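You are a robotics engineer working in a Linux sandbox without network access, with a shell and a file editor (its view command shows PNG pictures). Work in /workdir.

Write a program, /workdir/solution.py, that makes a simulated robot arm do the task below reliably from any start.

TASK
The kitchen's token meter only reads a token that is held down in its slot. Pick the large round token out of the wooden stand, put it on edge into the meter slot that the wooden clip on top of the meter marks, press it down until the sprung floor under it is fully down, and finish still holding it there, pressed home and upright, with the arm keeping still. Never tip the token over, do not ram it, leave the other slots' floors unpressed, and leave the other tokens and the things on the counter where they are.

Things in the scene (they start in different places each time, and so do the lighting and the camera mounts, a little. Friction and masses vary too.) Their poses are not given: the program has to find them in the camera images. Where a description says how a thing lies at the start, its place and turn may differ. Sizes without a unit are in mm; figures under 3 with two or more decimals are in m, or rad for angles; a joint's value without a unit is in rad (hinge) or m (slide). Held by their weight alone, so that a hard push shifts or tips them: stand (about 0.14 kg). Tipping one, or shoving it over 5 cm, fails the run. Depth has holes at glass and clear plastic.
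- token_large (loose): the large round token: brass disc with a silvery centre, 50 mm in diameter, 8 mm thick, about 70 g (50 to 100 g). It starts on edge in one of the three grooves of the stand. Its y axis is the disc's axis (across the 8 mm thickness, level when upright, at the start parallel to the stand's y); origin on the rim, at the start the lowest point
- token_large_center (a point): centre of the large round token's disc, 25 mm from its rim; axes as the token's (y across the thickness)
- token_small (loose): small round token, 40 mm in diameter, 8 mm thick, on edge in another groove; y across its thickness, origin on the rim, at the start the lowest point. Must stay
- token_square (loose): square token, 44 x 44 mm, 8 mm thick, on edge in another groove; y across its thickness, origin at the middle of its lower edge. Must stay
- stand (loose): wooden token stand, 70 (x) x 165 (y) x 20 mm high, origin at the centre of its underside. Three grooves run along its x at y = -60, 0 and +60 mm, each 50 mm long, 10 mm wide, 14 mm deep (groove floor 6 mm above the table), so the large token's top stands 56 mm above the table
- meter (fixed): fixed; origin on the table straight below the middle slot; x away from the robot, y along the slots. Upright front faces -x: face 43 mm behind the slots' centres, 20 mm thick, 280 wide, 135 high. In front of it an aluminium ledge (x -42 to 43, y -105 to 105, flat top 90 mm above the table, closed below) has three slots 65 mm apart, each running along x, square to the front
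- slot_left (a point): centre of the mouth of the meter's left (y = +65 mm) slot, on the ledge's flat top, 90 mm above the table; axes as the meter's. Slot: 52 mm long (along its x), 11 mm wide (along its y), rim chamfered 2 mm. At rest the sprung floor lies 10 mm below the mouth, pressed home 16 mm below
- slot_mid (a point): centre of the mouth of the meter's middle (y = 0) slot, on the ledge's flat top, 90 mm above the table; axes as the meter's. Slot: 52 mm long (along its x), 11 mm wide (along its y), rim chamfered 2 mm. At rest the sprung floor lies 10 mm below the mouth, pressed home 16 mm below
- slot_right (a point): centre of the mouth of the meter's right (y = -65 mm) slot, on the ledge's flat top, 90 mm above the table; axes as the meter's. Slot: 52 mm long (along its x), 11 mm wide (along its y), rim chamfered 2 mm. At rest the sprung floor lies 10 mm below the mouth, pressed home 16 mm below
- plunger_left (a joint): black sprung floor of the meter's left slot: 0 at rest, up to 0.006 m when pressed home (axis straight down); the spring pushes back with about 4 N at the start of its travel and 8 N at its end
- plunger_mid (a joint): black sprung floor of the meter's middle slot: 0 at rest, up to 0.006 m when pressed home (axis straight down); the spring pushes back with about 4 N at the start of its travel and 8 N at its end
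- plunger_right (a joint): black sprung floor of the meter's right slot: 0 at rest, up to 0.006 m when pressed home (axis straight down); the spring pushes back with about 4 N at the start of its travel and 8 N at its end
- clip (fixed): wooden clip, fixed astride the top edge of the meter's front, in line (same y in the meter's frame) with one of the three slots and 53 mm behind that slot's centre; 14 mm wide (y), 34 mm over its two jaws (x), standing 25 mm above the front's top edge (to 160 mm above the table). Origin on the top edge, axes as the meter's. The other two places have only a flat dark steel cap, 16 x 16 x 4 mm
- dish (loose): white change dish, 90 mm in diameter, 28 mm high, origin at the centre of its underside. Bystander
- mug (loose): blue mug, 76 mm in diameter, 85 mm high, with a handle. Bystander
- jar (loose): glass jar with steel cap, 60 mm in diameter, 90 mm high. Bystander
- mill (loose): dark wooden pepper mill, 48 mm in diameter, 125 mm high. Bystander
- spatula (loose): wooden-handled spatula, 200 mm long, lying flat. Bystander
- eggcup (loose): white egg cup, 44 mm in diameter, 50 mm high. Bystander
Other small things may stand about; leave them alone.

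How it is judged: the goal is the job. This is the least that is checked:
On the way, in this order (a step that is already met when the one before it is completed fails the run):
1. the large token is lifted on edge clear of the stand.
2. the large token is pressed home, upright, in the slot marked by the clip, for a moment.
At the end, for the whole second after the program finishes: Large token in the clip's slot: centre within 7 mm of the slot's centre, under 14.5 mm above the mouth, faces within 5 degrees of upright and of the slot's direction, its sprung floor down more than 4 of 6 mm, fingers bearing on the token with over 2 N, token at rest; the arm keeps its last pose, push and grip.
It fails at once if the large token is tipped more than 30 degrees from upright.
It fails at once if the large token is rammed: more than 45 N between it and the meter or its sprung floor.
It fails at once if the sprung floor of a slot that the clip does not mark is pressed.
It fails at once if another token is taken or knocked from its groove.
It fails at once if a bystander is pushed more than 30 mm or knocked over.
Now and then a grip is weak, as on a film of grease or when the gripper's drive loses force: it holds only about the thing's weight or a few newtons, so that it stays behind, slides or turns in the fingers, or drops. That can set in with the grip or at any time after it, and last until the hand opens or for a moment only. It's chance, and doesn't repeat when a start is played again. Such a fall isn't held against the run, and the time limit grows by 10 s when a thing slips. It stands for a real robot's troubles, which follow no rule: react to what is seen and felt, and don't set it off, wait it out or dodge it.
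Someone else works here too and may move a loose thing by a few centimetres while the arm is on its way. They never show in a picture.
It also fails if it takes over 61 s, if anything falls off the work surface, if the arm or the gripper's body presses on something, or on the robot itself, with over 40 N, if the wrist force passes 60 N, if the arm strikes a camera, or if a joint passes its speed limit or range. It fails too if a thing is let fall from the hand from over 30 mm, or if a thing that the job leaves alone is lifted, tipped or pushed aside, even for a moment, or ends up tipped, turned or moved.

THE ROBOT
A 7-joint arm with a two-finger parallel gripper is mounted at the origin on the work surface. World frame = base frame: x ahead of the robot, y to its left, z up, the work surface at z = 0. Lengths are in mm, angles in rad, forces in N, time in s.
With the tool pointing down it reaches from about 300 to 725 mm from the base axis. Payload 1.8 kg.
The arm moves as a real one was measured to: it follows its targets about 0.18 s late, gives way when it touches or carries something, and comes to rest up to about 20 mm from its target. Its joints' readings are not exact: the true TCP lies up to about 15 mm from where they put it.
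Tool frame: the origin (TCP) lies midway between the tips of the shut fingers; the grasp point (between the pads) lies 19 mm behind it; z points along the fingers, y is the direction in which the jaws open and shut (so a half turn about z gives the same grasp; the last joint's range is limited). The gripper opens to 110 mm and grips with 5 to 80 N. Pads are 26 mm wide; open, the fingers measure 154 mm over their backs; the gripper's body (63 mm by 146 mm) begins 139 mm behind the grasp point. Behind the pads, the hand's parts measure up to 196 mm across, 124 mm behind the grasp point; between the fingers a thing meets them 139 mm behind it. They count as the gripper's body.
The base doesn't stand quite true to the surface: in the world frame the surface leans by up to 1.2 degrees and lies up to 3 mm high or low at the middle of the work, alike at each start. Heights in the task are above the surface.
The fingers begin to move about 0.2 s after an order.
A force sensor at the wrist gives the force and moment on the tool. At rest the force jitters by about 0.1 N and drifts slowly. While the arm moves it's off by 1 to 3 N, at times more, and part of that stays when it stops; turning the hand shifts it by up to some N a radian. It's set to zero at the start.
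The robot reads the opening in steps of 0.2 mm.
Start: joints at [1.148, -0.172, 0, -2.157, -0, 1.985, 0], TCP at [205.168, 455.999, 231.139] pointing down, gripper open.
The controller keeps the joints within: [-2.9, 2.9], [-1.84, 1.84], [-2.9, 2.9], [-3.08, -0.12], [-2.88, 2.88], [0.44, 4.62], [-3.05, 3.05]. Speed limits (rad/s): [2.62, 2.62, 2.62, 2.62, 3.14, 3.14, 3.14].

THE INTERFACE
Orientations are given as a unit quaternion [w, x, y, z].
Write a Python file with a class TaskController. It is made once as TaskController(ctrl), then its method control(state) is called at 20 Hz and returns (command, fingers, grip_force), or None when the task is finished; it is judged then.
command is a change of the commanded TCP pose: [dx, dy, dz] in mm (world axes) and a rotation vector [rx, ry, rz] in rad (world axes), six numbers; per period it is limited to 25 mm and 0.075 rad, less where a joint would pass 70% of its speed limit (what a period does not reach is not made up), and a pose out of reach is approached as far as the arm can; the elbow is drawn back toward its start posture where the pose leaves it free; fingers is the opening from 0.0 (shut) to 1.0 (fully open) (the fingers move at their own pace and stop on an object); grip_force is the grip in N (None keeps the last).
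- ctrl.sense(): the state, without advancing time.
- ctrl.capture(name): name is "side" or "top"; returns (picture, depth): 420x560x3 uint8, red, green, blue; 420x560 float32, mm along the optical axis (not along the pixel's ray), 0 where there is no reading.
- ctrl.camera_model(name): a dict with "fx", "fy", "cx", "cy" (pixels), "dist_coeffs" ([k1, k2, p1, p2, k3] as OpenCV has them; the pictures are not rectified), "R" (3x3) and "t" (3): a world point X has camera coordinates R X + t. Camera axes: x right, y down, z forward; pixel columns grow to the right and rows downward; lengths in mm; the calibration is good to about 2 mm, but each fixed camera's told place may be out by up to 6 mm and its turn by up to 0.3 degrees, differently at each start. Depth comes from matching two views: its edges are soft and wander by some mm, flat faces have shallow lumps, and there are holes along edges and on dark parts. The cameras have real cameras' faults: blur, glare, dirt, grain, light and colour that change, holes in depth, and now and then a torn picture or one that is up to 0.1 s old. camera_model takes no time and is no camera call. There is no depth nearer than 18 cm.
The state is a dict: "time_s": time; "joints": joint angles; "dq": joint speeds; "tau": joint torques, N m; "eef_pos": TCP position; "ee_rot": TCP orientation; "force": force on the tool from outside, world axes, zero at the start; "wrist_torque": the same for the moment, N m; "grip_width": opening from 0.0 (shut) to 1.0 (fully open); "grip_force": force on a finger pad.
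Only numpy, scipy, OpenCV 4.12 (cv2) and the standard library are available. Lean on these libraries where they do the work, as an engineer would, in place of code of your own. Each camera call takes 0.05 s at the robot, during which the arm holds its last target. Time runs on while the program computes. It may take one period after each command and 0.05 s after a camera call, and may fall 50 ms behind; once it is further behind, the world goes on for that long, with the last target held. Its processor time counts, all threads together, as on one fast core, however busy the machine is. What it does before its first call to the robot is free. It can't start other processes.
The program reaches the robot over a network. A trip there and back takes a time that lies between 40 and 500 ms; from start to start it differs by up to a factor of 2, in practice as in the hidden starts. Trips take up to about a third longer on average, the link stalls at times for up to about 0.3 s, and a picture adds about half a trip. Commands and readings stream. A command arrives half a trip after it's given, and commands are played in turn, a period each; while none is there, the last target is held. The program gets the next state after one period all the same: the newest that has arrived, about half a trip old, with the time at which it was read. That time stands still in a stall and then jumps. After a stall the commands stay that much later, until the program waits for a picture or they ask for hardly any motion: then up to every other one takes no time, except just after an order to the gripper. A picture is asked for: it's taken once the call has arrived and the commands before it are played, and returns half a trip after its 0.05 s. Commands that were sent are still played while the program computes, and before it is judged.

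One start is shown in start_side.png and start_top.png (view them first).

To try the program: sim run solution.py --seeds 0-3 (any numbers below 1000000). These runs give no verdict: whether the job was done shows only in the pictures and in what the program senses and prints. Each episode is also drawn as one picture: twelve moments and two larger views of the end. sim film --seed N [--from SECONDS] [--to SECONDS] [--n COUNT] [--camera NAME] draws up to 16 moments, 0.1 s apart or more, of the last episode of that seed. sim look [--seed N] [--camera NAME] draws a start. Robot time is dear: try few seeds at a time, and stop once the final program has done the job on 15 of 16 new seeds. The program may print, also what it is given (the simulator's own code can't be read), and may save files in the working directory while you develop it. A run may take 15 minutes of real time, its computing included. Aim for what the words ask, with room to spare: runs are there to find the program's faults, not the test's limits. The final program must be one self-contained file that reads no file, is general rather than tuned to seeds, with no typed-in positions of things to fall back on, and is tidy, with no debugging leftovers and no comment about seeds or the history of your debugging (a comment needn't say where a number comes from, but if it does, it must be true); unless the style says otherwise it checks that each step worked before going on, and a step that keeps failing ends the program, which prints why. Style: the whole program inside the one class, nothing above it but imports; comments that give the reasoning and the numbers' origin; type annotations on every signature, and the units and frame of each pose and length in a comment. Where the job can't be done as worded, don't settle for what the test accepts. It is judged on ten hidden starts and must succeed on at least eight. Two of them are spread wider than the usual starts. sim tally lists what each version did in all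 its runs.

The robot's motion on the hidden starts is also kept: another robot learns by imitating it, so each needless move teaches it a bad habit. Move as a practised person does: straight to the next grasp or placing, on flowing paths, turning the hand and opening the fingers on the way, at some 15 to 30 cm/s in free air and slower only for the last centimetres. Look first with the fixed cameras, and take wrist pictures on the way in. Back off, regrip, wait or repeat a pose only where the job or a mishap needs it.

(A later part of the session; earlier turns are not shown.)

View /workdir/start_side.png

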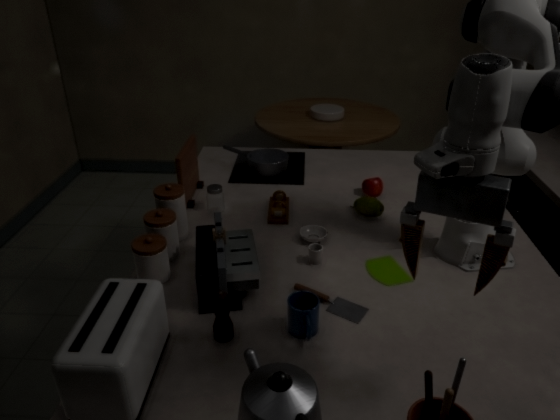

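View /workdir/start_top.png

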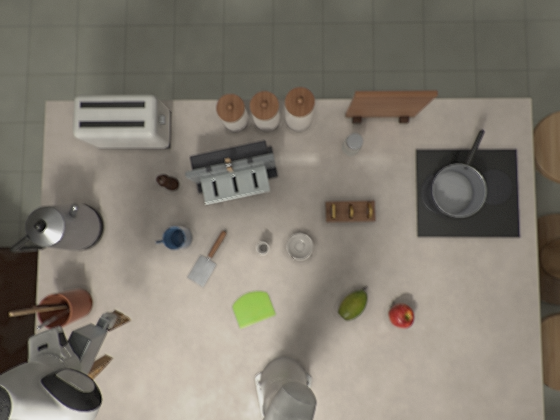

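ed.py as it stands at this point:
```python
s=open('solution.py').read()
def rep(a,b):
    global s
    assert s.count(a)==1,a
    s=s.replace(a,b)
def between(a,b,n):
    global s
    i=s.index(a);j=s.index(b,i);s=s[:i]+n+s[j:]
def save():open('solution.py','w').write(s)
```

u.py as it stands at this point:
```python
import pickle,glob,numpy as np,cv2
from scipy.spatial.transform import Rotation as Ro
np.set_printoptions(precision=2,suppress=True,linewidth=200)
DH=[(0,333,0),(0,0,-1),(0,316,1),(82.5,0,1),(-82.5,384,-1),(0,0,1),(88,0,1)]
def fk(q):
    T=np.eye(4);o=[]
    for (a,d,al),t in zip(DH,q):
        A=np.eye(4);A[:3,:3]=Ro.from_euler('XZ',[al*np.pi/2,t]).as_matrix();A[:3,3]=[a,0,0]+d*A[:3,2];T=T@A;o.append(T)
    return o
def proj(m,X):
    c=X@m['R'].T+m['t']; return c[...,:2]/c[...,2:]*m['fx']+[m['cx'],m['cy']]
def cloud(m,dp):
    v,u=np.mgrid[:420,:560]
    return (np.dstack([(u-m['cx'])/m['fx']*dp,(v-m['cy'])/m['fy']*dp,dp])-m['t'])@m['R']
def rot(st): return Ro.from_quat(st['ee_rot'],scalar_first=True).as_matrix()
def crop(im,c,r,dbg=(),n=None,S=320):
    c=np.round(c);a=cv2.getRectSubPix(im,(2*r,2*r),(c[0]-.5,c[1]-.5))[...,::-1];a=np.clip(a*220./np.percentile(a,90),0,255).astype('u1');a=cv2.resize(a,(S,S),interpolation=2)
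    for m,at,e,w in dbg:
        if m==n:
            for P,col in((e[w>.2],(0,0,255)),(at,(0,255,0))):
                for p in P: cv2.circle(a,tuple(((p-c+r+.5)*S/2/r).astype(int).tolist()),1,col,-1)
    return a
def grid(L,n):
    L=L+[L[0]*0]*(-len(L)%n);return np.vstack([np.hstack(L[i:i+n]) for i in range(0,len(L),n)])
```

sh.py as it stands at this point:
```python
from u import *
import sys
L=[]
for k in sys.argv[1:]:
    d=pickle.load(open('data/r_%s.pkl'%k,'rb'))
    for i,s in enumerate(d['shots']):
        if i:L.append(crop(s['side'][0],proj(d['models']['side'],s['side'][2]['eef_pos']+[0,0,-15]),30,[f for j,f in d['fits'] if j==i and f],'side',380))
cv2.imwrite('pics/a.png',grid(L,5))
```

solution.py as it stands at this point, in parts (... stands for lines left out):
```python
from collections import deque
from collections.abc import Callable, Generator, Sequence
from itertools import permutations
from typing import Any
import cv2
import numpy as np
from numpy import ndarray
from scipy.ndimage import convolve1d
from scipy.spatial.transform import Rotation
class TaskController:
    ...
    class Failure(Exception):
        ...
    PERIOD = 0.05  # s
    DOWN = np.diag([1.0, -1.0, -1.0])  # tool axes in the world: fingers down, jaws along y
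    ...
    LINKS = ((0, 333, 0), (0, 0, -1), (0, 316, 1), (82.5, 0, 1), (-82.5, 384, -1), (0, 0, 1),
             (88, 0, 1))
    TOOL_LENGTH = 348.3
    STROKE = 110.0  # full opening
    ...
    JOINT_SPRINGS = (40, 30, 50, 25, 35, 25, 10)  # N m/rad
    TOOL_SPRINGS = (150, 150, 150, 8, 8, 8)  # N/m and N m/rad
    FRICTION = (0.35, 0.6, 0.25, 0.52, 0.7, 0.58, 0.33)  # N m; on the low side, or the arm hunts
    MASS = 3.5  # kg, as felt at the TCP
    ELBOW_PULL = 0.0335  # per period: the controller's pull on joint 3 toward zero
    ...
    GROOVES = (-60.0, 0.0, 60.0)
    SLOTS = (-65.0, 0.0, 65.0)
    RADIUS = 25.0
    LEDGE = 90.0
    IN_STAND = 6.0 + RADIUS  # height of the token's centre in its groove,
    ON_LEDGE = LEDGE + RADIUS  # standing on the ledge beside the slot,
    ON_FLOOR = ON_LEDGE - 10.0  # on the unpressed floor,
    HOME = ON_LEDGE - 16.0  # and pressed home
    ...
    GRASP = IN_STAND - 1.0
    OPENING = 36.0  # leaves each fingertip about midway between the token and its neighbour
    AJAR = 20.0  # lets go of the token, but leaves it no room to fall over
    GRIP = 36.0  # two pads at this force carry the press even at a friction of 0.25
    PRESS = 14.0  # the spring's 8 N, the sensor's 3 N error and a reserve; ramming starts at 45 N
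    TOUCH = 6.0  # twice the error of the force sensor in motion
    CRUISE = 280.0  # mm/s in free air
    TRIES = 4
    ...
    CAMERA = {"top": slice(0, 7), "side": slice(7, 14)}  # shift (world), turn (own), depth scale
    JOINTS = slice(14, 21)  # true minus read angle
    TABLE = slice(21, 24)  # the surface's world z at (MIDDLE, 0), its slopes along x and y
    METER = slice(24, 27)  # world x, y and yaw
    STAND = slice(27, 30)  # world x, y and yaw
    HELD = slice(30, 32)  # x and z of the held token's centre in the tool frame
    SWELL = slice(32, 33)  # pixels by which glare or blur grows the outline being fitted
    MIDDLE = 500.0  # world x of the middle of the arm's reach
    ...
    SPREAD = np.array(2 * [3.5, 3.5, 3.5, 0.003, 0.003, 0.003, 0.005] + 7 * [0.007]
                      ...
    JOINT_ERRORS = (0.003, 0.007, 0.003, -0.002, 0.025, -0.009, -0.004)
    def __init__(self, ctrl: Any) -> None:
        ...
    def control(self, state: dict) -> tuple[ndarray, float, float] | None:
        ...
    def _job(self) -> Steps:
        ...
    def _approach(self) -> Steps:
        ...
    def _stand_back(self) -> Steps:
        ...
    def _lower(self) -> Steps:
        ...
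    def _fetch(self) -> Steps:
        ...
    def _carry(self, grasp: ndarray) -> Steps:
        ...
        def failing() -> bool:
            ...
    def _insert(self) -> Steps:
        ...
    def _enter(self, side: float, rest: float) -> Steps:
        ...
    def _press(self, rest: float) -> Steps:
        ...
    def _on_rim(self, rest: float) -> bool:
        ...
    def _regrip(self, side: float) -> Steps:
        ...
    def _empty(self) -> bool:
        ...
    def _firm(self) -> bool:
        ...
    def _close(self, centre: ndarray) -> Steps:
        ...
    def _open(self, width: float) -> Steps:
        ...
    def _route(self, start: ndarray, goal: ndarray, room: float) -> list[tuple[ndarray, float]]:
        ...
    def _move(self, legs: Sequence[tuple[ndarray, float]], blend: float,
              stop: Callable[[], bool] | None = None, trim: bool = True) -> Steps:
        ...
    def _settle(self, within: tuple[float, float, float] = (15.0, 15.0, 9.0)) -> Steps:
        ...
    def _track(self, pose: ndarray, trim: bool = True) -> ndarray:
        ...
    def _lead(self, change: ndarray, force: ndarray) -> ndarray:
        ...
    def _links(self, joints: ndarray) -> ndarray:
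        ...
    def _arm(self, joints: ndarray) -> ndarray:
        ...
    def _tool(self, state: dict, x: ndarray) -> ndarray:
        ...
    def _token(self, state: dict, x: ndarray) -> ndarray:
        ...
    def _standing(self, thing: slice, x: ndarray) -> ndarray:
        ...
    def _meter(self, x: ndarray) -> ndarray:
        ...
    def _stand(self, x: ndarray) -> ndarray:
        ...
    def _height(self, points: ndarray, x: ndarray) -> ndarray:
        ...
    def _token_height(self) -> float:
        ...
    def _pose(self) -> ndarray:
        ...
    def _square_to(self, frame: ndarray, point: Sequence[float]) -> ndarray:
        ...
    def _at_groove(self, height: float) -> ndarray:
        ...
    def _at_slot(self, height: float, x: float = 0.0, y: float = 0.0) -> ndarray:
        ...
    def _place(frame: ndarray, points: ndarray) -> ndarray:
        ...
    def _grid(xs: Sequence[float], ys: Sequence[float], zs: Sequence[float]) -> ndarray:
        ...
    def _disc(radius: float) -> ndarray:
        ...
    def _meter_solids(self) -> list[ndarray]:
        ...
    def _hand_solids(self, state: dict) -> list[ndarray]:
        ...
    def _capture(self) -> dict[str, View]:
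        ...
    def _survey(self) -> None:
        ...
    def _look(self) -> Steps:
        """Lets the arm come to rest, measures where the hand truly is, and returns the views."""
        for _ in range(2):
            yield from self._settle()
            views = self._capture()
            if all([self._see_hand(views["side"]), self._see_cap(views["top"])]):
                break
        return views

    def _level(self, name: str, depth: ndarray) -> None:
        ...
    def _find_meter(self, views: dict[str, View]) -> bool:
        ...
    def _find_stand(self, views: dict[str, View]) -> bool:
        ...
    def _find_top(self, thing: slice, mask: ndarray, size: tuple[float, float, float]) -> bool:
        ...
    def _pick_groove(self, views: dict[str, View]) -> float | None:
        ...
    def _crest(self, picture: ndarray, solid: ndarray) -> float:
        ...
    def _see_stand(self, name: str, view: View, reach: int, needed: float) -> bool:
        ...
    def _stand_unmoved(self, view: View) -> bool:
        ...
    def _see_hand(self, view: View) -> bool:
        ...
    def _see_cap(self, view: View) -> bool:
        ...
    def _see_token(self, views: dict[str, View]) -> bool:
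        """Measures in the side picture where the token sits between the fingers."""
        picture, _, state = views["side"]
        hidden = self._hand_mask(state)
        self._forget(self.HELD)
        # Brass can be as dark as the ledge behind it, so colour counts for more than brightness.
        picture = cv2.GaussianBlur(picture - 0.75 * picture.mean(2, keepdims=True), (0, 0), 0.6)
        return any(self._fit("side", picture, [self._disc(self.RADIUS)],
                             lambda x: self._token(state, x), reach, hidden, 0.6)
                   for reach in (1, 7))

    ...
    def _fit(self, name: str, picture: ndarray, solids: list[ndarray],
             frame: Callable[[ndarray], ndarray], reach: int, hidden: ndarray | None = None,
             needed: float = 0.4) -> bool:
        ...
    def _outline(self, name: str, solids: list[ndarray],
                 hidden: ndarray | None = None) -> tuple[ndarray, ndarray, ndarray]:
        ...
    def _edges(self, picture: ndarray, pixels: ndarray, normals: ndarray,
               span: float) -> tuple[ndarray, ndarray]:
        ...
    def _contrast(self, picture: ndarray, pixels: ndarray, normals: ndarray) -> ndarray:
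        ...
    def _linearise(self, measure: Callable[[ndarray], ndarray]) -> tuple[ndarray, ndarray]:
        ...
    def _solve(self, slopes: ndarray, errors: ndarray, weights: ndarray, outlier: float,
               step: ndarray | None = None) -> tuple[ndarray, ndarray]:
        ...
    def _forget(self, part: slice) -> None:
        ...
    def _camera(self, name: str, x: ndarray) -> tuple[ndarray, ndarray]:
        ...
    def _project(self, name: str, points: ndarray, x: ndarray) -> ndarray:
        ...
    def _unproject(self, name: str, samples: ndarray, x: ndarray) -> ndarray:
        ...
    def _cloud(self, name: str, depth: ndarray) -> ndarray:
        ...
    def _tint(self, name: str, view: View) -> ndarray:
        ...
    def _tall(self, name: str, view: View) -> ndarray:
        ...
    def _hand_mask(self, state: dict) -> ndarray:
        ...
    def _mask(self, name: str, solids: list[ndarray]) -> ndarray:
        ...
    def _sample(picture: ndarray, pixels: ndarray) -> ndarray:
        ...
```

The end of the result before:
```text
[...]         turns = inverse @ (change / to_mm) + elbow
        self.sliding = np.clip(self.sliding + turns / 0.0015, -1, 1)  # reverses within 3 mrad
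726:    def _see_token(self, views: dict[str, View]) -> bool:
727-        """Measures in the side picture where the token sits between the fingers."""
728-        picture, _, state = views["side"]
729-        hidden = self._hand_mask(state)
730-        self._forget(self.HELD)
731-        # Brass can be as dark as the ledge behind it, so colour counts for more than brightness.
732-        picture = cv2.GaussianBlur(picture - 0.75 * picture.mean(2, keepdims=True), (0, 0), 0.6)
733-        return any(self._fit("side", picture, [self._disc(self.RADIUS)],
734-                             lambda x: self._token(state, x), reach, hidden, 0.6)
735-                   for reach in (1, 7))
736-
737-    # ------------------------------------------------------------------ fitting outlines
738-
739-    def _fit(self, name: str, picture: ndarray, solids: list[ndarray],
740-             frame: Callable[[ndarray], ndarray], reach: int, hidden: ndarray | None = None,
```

```bash
cd /workdir; python3 - <<'E'
from ed import *
rep('''where the hand truly is, and returns the views."""''','''where the hand truly is, and returns the views.

        If the hand is twice not made out, the earlier estimate stands; force guards what follows.
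        """''')
rep('''"""Measures in the side picture where the token sits between the fingers."""''','''"""Measures from the side where the token sits in the fingers, since it may have slid."""''')
save()
E
sim run solution.py --seeds 200-207 | sed 's/(forces smoothed.*limit)//' | grep -v printed:
```

```text
seed 200: ran (16.73 s, 0.47 s of it while the program computed)
  peaks : {'wrist_N': 17.62, 'joint_speed': 0.2}
    The token is held pressed home.
seed 201: ran (17.83 s, 0.48 s of it while the program computed)
  peaks : {'wrist_N': 16.7, 'joint_speed': 0.21}
    The token is held pressed home.
seed 202: ran (18.55 s, 0.44 s of it while the program computed)
  peaks : {'wrist_N': 15.58, 'joint_speed': 0.18}
    The token is held pressed home.
seed 203: ran (19.75 s, 0.46 s of it while the program computed)
  peaks : {'wrist_N': 15.01, 'joint_speed': 0.22}
    The token was stopped short of home; trying again.
    The token is held pressed home.
seed 204: ran (19.22 s, 0.49 s of it while the program computed)
  peaks : {'wrist_N': 17.25, 'joint_speed': 0.2}
    The token is held pressed home.
seed 205: ran (19.41 s, 0.46 s of it while the program computed)
  peaks : {'wrist_N': 16.71, 'joint_speed': 0.18}
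    The grip is weak; setting the token back to grip it afresh.
    The token is held pressed home.
seed 206: ran (17.99 s, 0.47 s of it while the program computed)
  peaks : {'wrist_N': 15.95, 'joint_speed': 0.22}
    The token is held pressed home.
seed 207: ran (18.95 s, 0.47 s of it while the program computed)
  peaks : {'wrist_N': 16.23, 'joint_speed': 0.19}
    The token is held pressed home.
seed 200 drawn, picture: /workdir/pics/film_80_200.png
seed 201 drawn, picture: /workdir/pics/film_80_201.png
seed 202 drawn, picture: /workdir/pics/film_80_202.png
seed 203 drawn, picture: /workdir/pics/film_80_203.png
seed 204 drawn, picture: /workdir/pics/film_80_204.png
seed 205 drawn, picture: /workdir/pics/film_80_205.png
seed 206 drawn, picture: /workdir/pics/film_80_206.png
seed 207 drawn, picture: /workdir/pics/film_80_207.png
8 run
```

```bash
cd /workdir; sim run solution.py --seeds 208-215 | sed 's/(forces smoothed.*limit)//' | grep -v -e printed: -e drawn; sim tally | tail -4
python3 - <<'E'
from u import *
L=[]
for s in range(200,216):
    a=cv2.imread(glob.glob('pics/film_*_%d.png'%s)[0]);o=[]
    for c in(a[790:990,170:500],a[800:980,750:1000]):o.append(cv2.resize(np.clip(c*220./np.percentile(c,90),0,255).astype('u1'),(c.shape[1]*330//c.shape[0],330),interpolation=2))
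    o=np.hstack(o);cv2.putText(o,str(s),(5,25),0,.9,(255,0,0),2);L.append(o)
cv2.imwrite('pics/a.png',grid(L[:8],2));cv2.imwrite('pics/b.png',grid(L[8:],2))
E
```

View /workdir/pics/a.png

View /workdir/pics/b.png

```text
seed 208: ran (18.31 s, 0.48 s of it while the program computed)
  peaks : {'wrist_N': 16.69, 'joint_speed': 0.19}
    The token is held pressed home.
seed 209: ran (17.43 s, 0.38 s of it while the program computed)
  peaks : {'wrist_N': 18.41, 'joint_speed': 0.23}
    The token is held pressed home.
seed 210: ran (15.99 s, 0.44 s of it while the program computed)
  peaks : {'wrist_N': 14.98, 'joint_speed': 0.27}
    The token is held pressed home.
seed 211: ran (16.56 s, 0.44 s of it while the program computed)
  peaks : {'wrist_N': 15.35, 'joint_speed': 0.25}
    The token is held pressed home.
seed 212: ran (17.15 s, 0.54 s of it while the program computed)
  peaks : {'wrist_N': 16.86, 'joint_speed': 0.16}
    The token is held pressed home.
seed 213: ran (18.7 s, 0.45 s of it while the program computed)
  peaks : {'wrist_N': 16.71, 'joint_speed': 0.23}
    The token is held pressed home.
seed 214: ran (17.2 s, 0.41 s of it while the program computed)
  peaks : {'wrist_N': 19.75, 'joint_speed': 0.22}
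    The token is held pressed home.
seed 215: ran (16.49 s, 0.45 s of it while the program computed)
  peaks : {'wrist_N': 15.72, 'joint_speed': 0.28}
    The token is held pressed home.
8 run
version 9, dbg.py: 5 runs, on seeds 38-42; peak wrist force 19 N, highest fall 4 mm, largest shift of a thing to be left alone 4 mm
version 10, dbg.py: 2 runs, on seeds 39-40; peak wrist force 18 N, highest fall 0 mm, largest shift of a thing to be left alone 4 mm
version 11, dbg.py: 8 runs, on seeds 100-107; peak wrist force 19 N, highest fall 0 mm, largest shift of a thing to be left alone 4 mm
version 12, solution.py as it stands: 16 runs, on seeds 200-215; peak wrist force 20 N, highest fall 0 mm, largest shift of a thing to be left alone 4 mm
```

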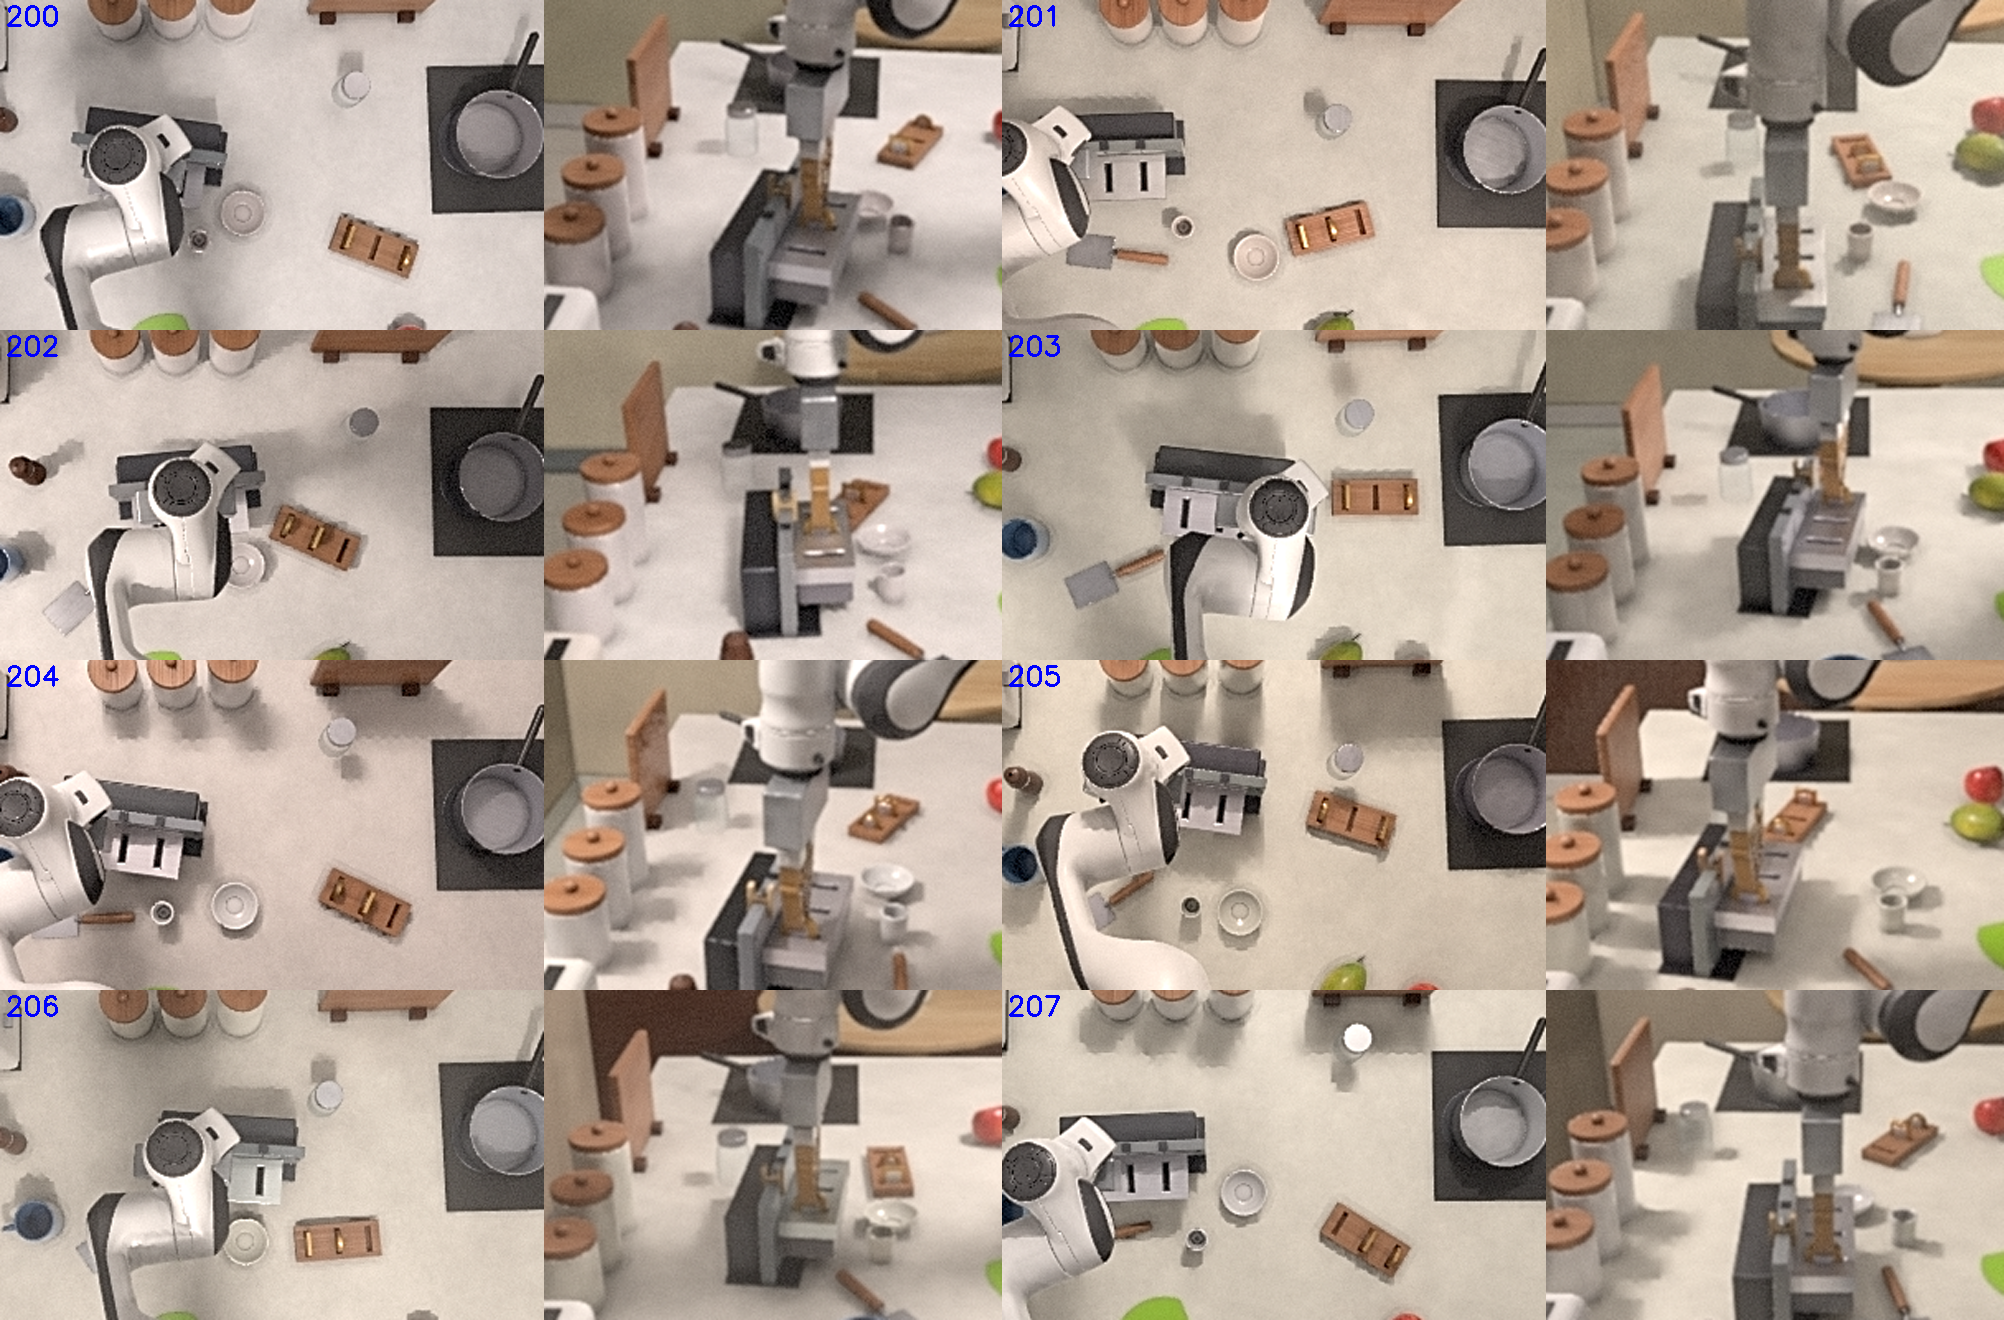

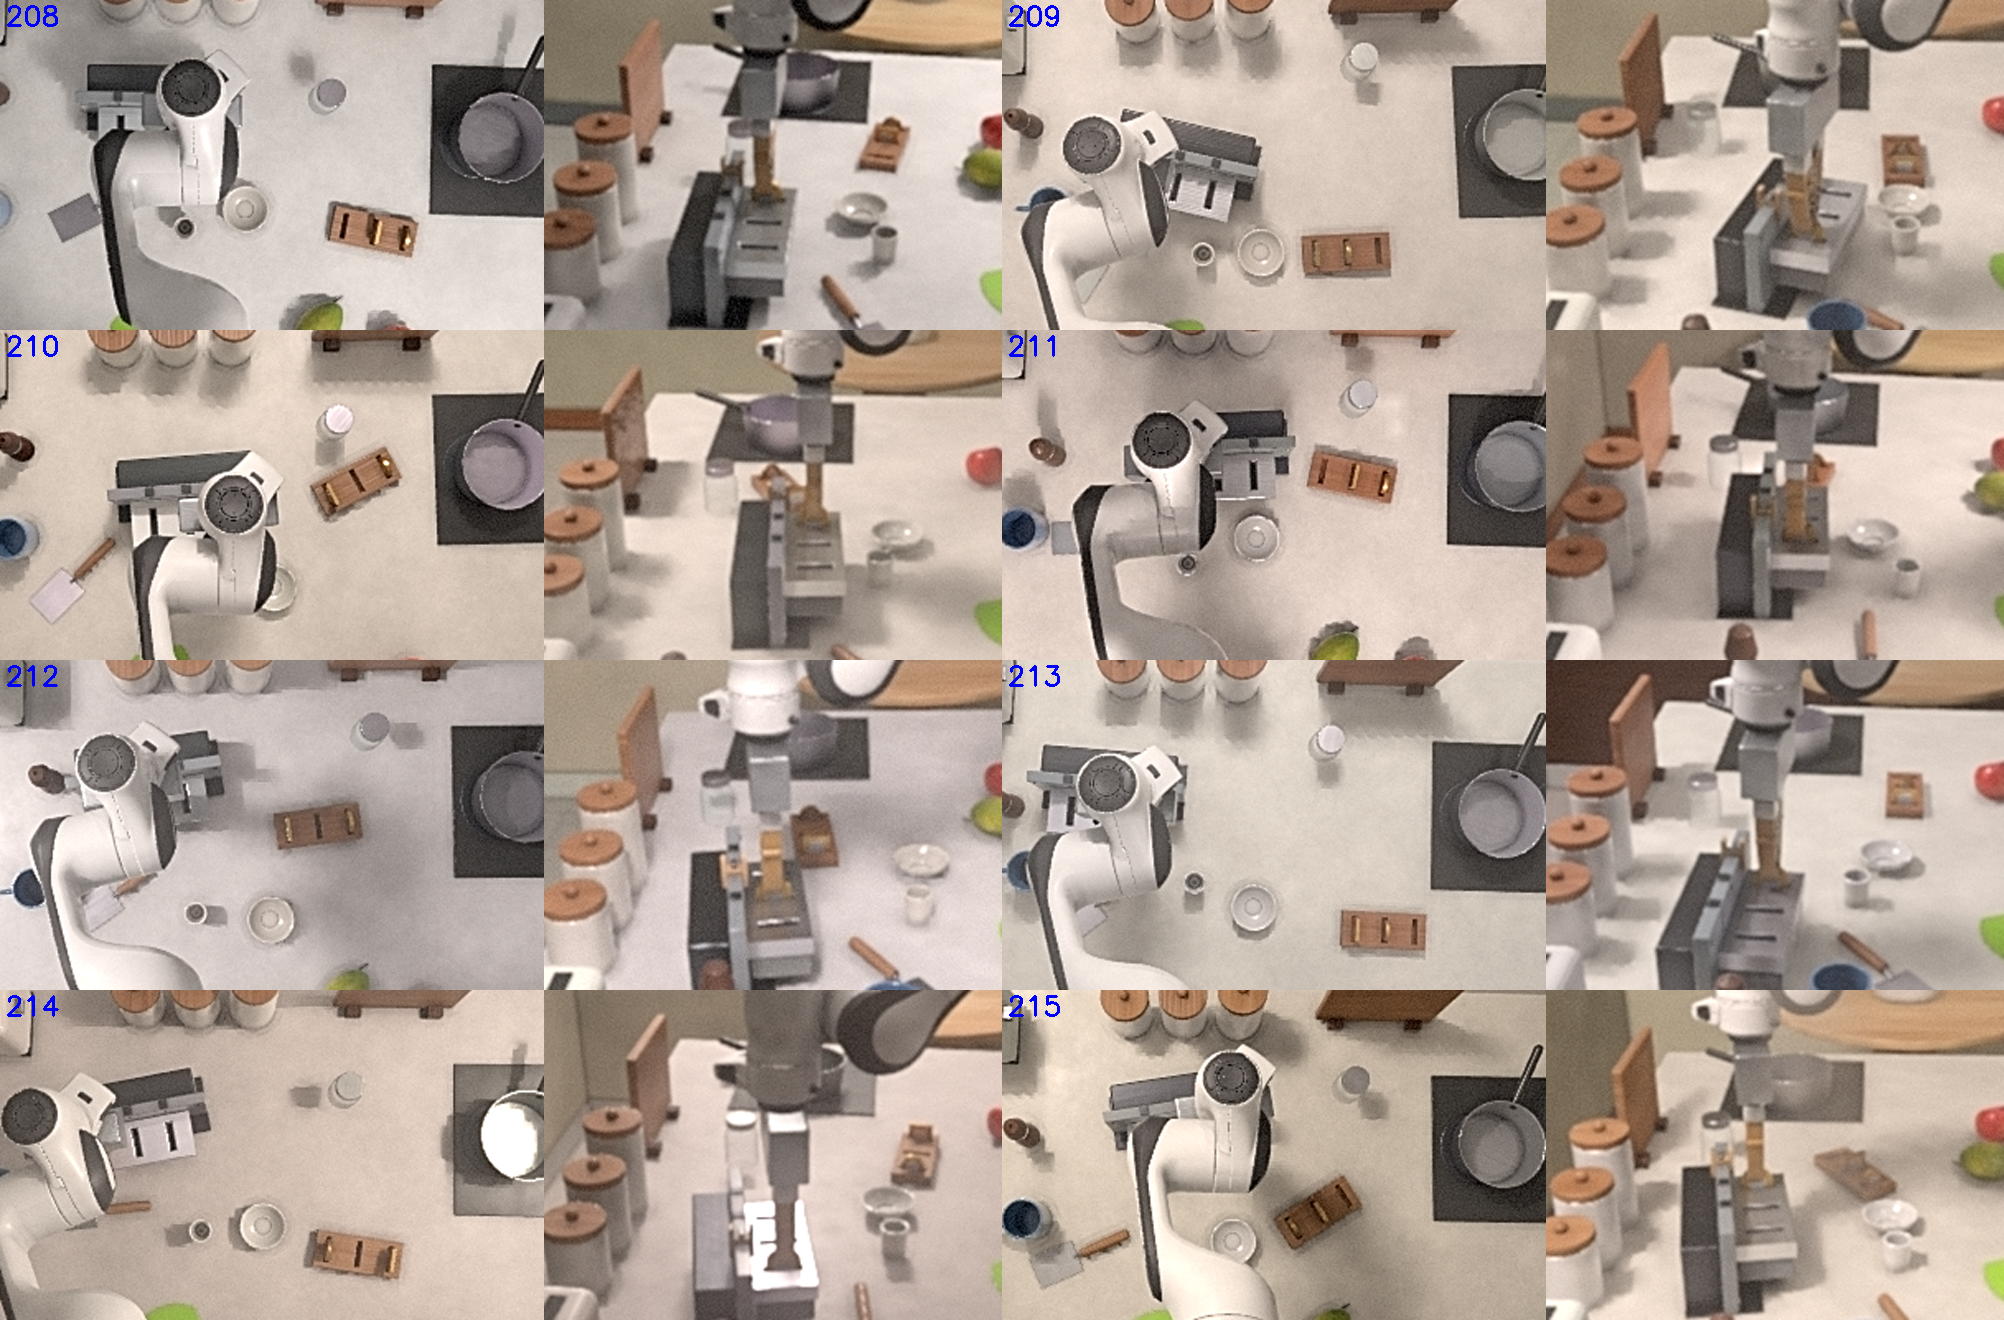

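```bash
cd /workdir; sim tally; grep -n -i -E "seed|debug|dbg|pickle|open\(" solution.py
```

```text
version 1, cap.py: 4 runs, on seeds 0-3; peak wrist force 0 N, highest fall 0 mm, largest shift of a thing to be left alone 1 mm
version 2, exp1.py: 3 runs, on seeds 4-6; peak wrist force 4 N, highest fall 0 mm, largest shift of a thing to be left alone 1 mm
version 3, exp2.py: 3 runs, on seeds 7-9; peak wrist force 1 N, highest fall 0 mm, largest shift of a thing to be left alone 0 mm
version 4, cap.py: 20 runs, on seeds 10-29; peak wrist force 0 N, highest fall 0 mm, largest shift of a thing to be left alone 2 mm
version 5, dbg.py: 3 runs, on seeds 0-2; peak wrist force 14 N, highest fall 0 mm, largest shift of a thing to be left alone 2 mm
version 6, dbg.py: 6 runs, on seeds 0-5; peak wrist force 26 N, highest fall 0 mm, largest shift of a thing to be left alone 3 mm
version 7, dbg.py: 8 runs, on seeds 30-37; peak wrist force 29 N, highest fall 0 mm, largest shift of a thing to be left alone 2 mm
version 8, dbg.py: 10 runs, on seeds 38-47; peak wrist force 19 N, highest fall 0 mm, largest shift of a thing to be left alone 366 mm
version 9, dbg.py: 5 runs, on seeds 38-42; peak wrist force 19 N, highest fall 4 mm, largest shift of a thing to be left alone 4 mm
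version 10, dbg.py: 2 runs, on seeds 39-40; peak wrist force 18 N, highest fall 0 mm, largest shift of a thing to be left alone 4 mm
version 11, dbg.py: 8 runs, on seeds 100-107; peak wrist force 19 N, highest fall 0 mm, largest shift of a thing to be left alone 4 mm
version 12, solution.py as it stands: 16 runs, on seeds 200-215; peak wrist force 20 N, highest fall 0 mm, largest shift of a thing to be left alone 4 mm
188:            yield from self._open(self.AJAR)
289:            yield from self._open(self.OPENING)
295:        yield from self._open(max(self.opening, self.AJAR))
322:    def _open(self, width: float) -> Steps:
```

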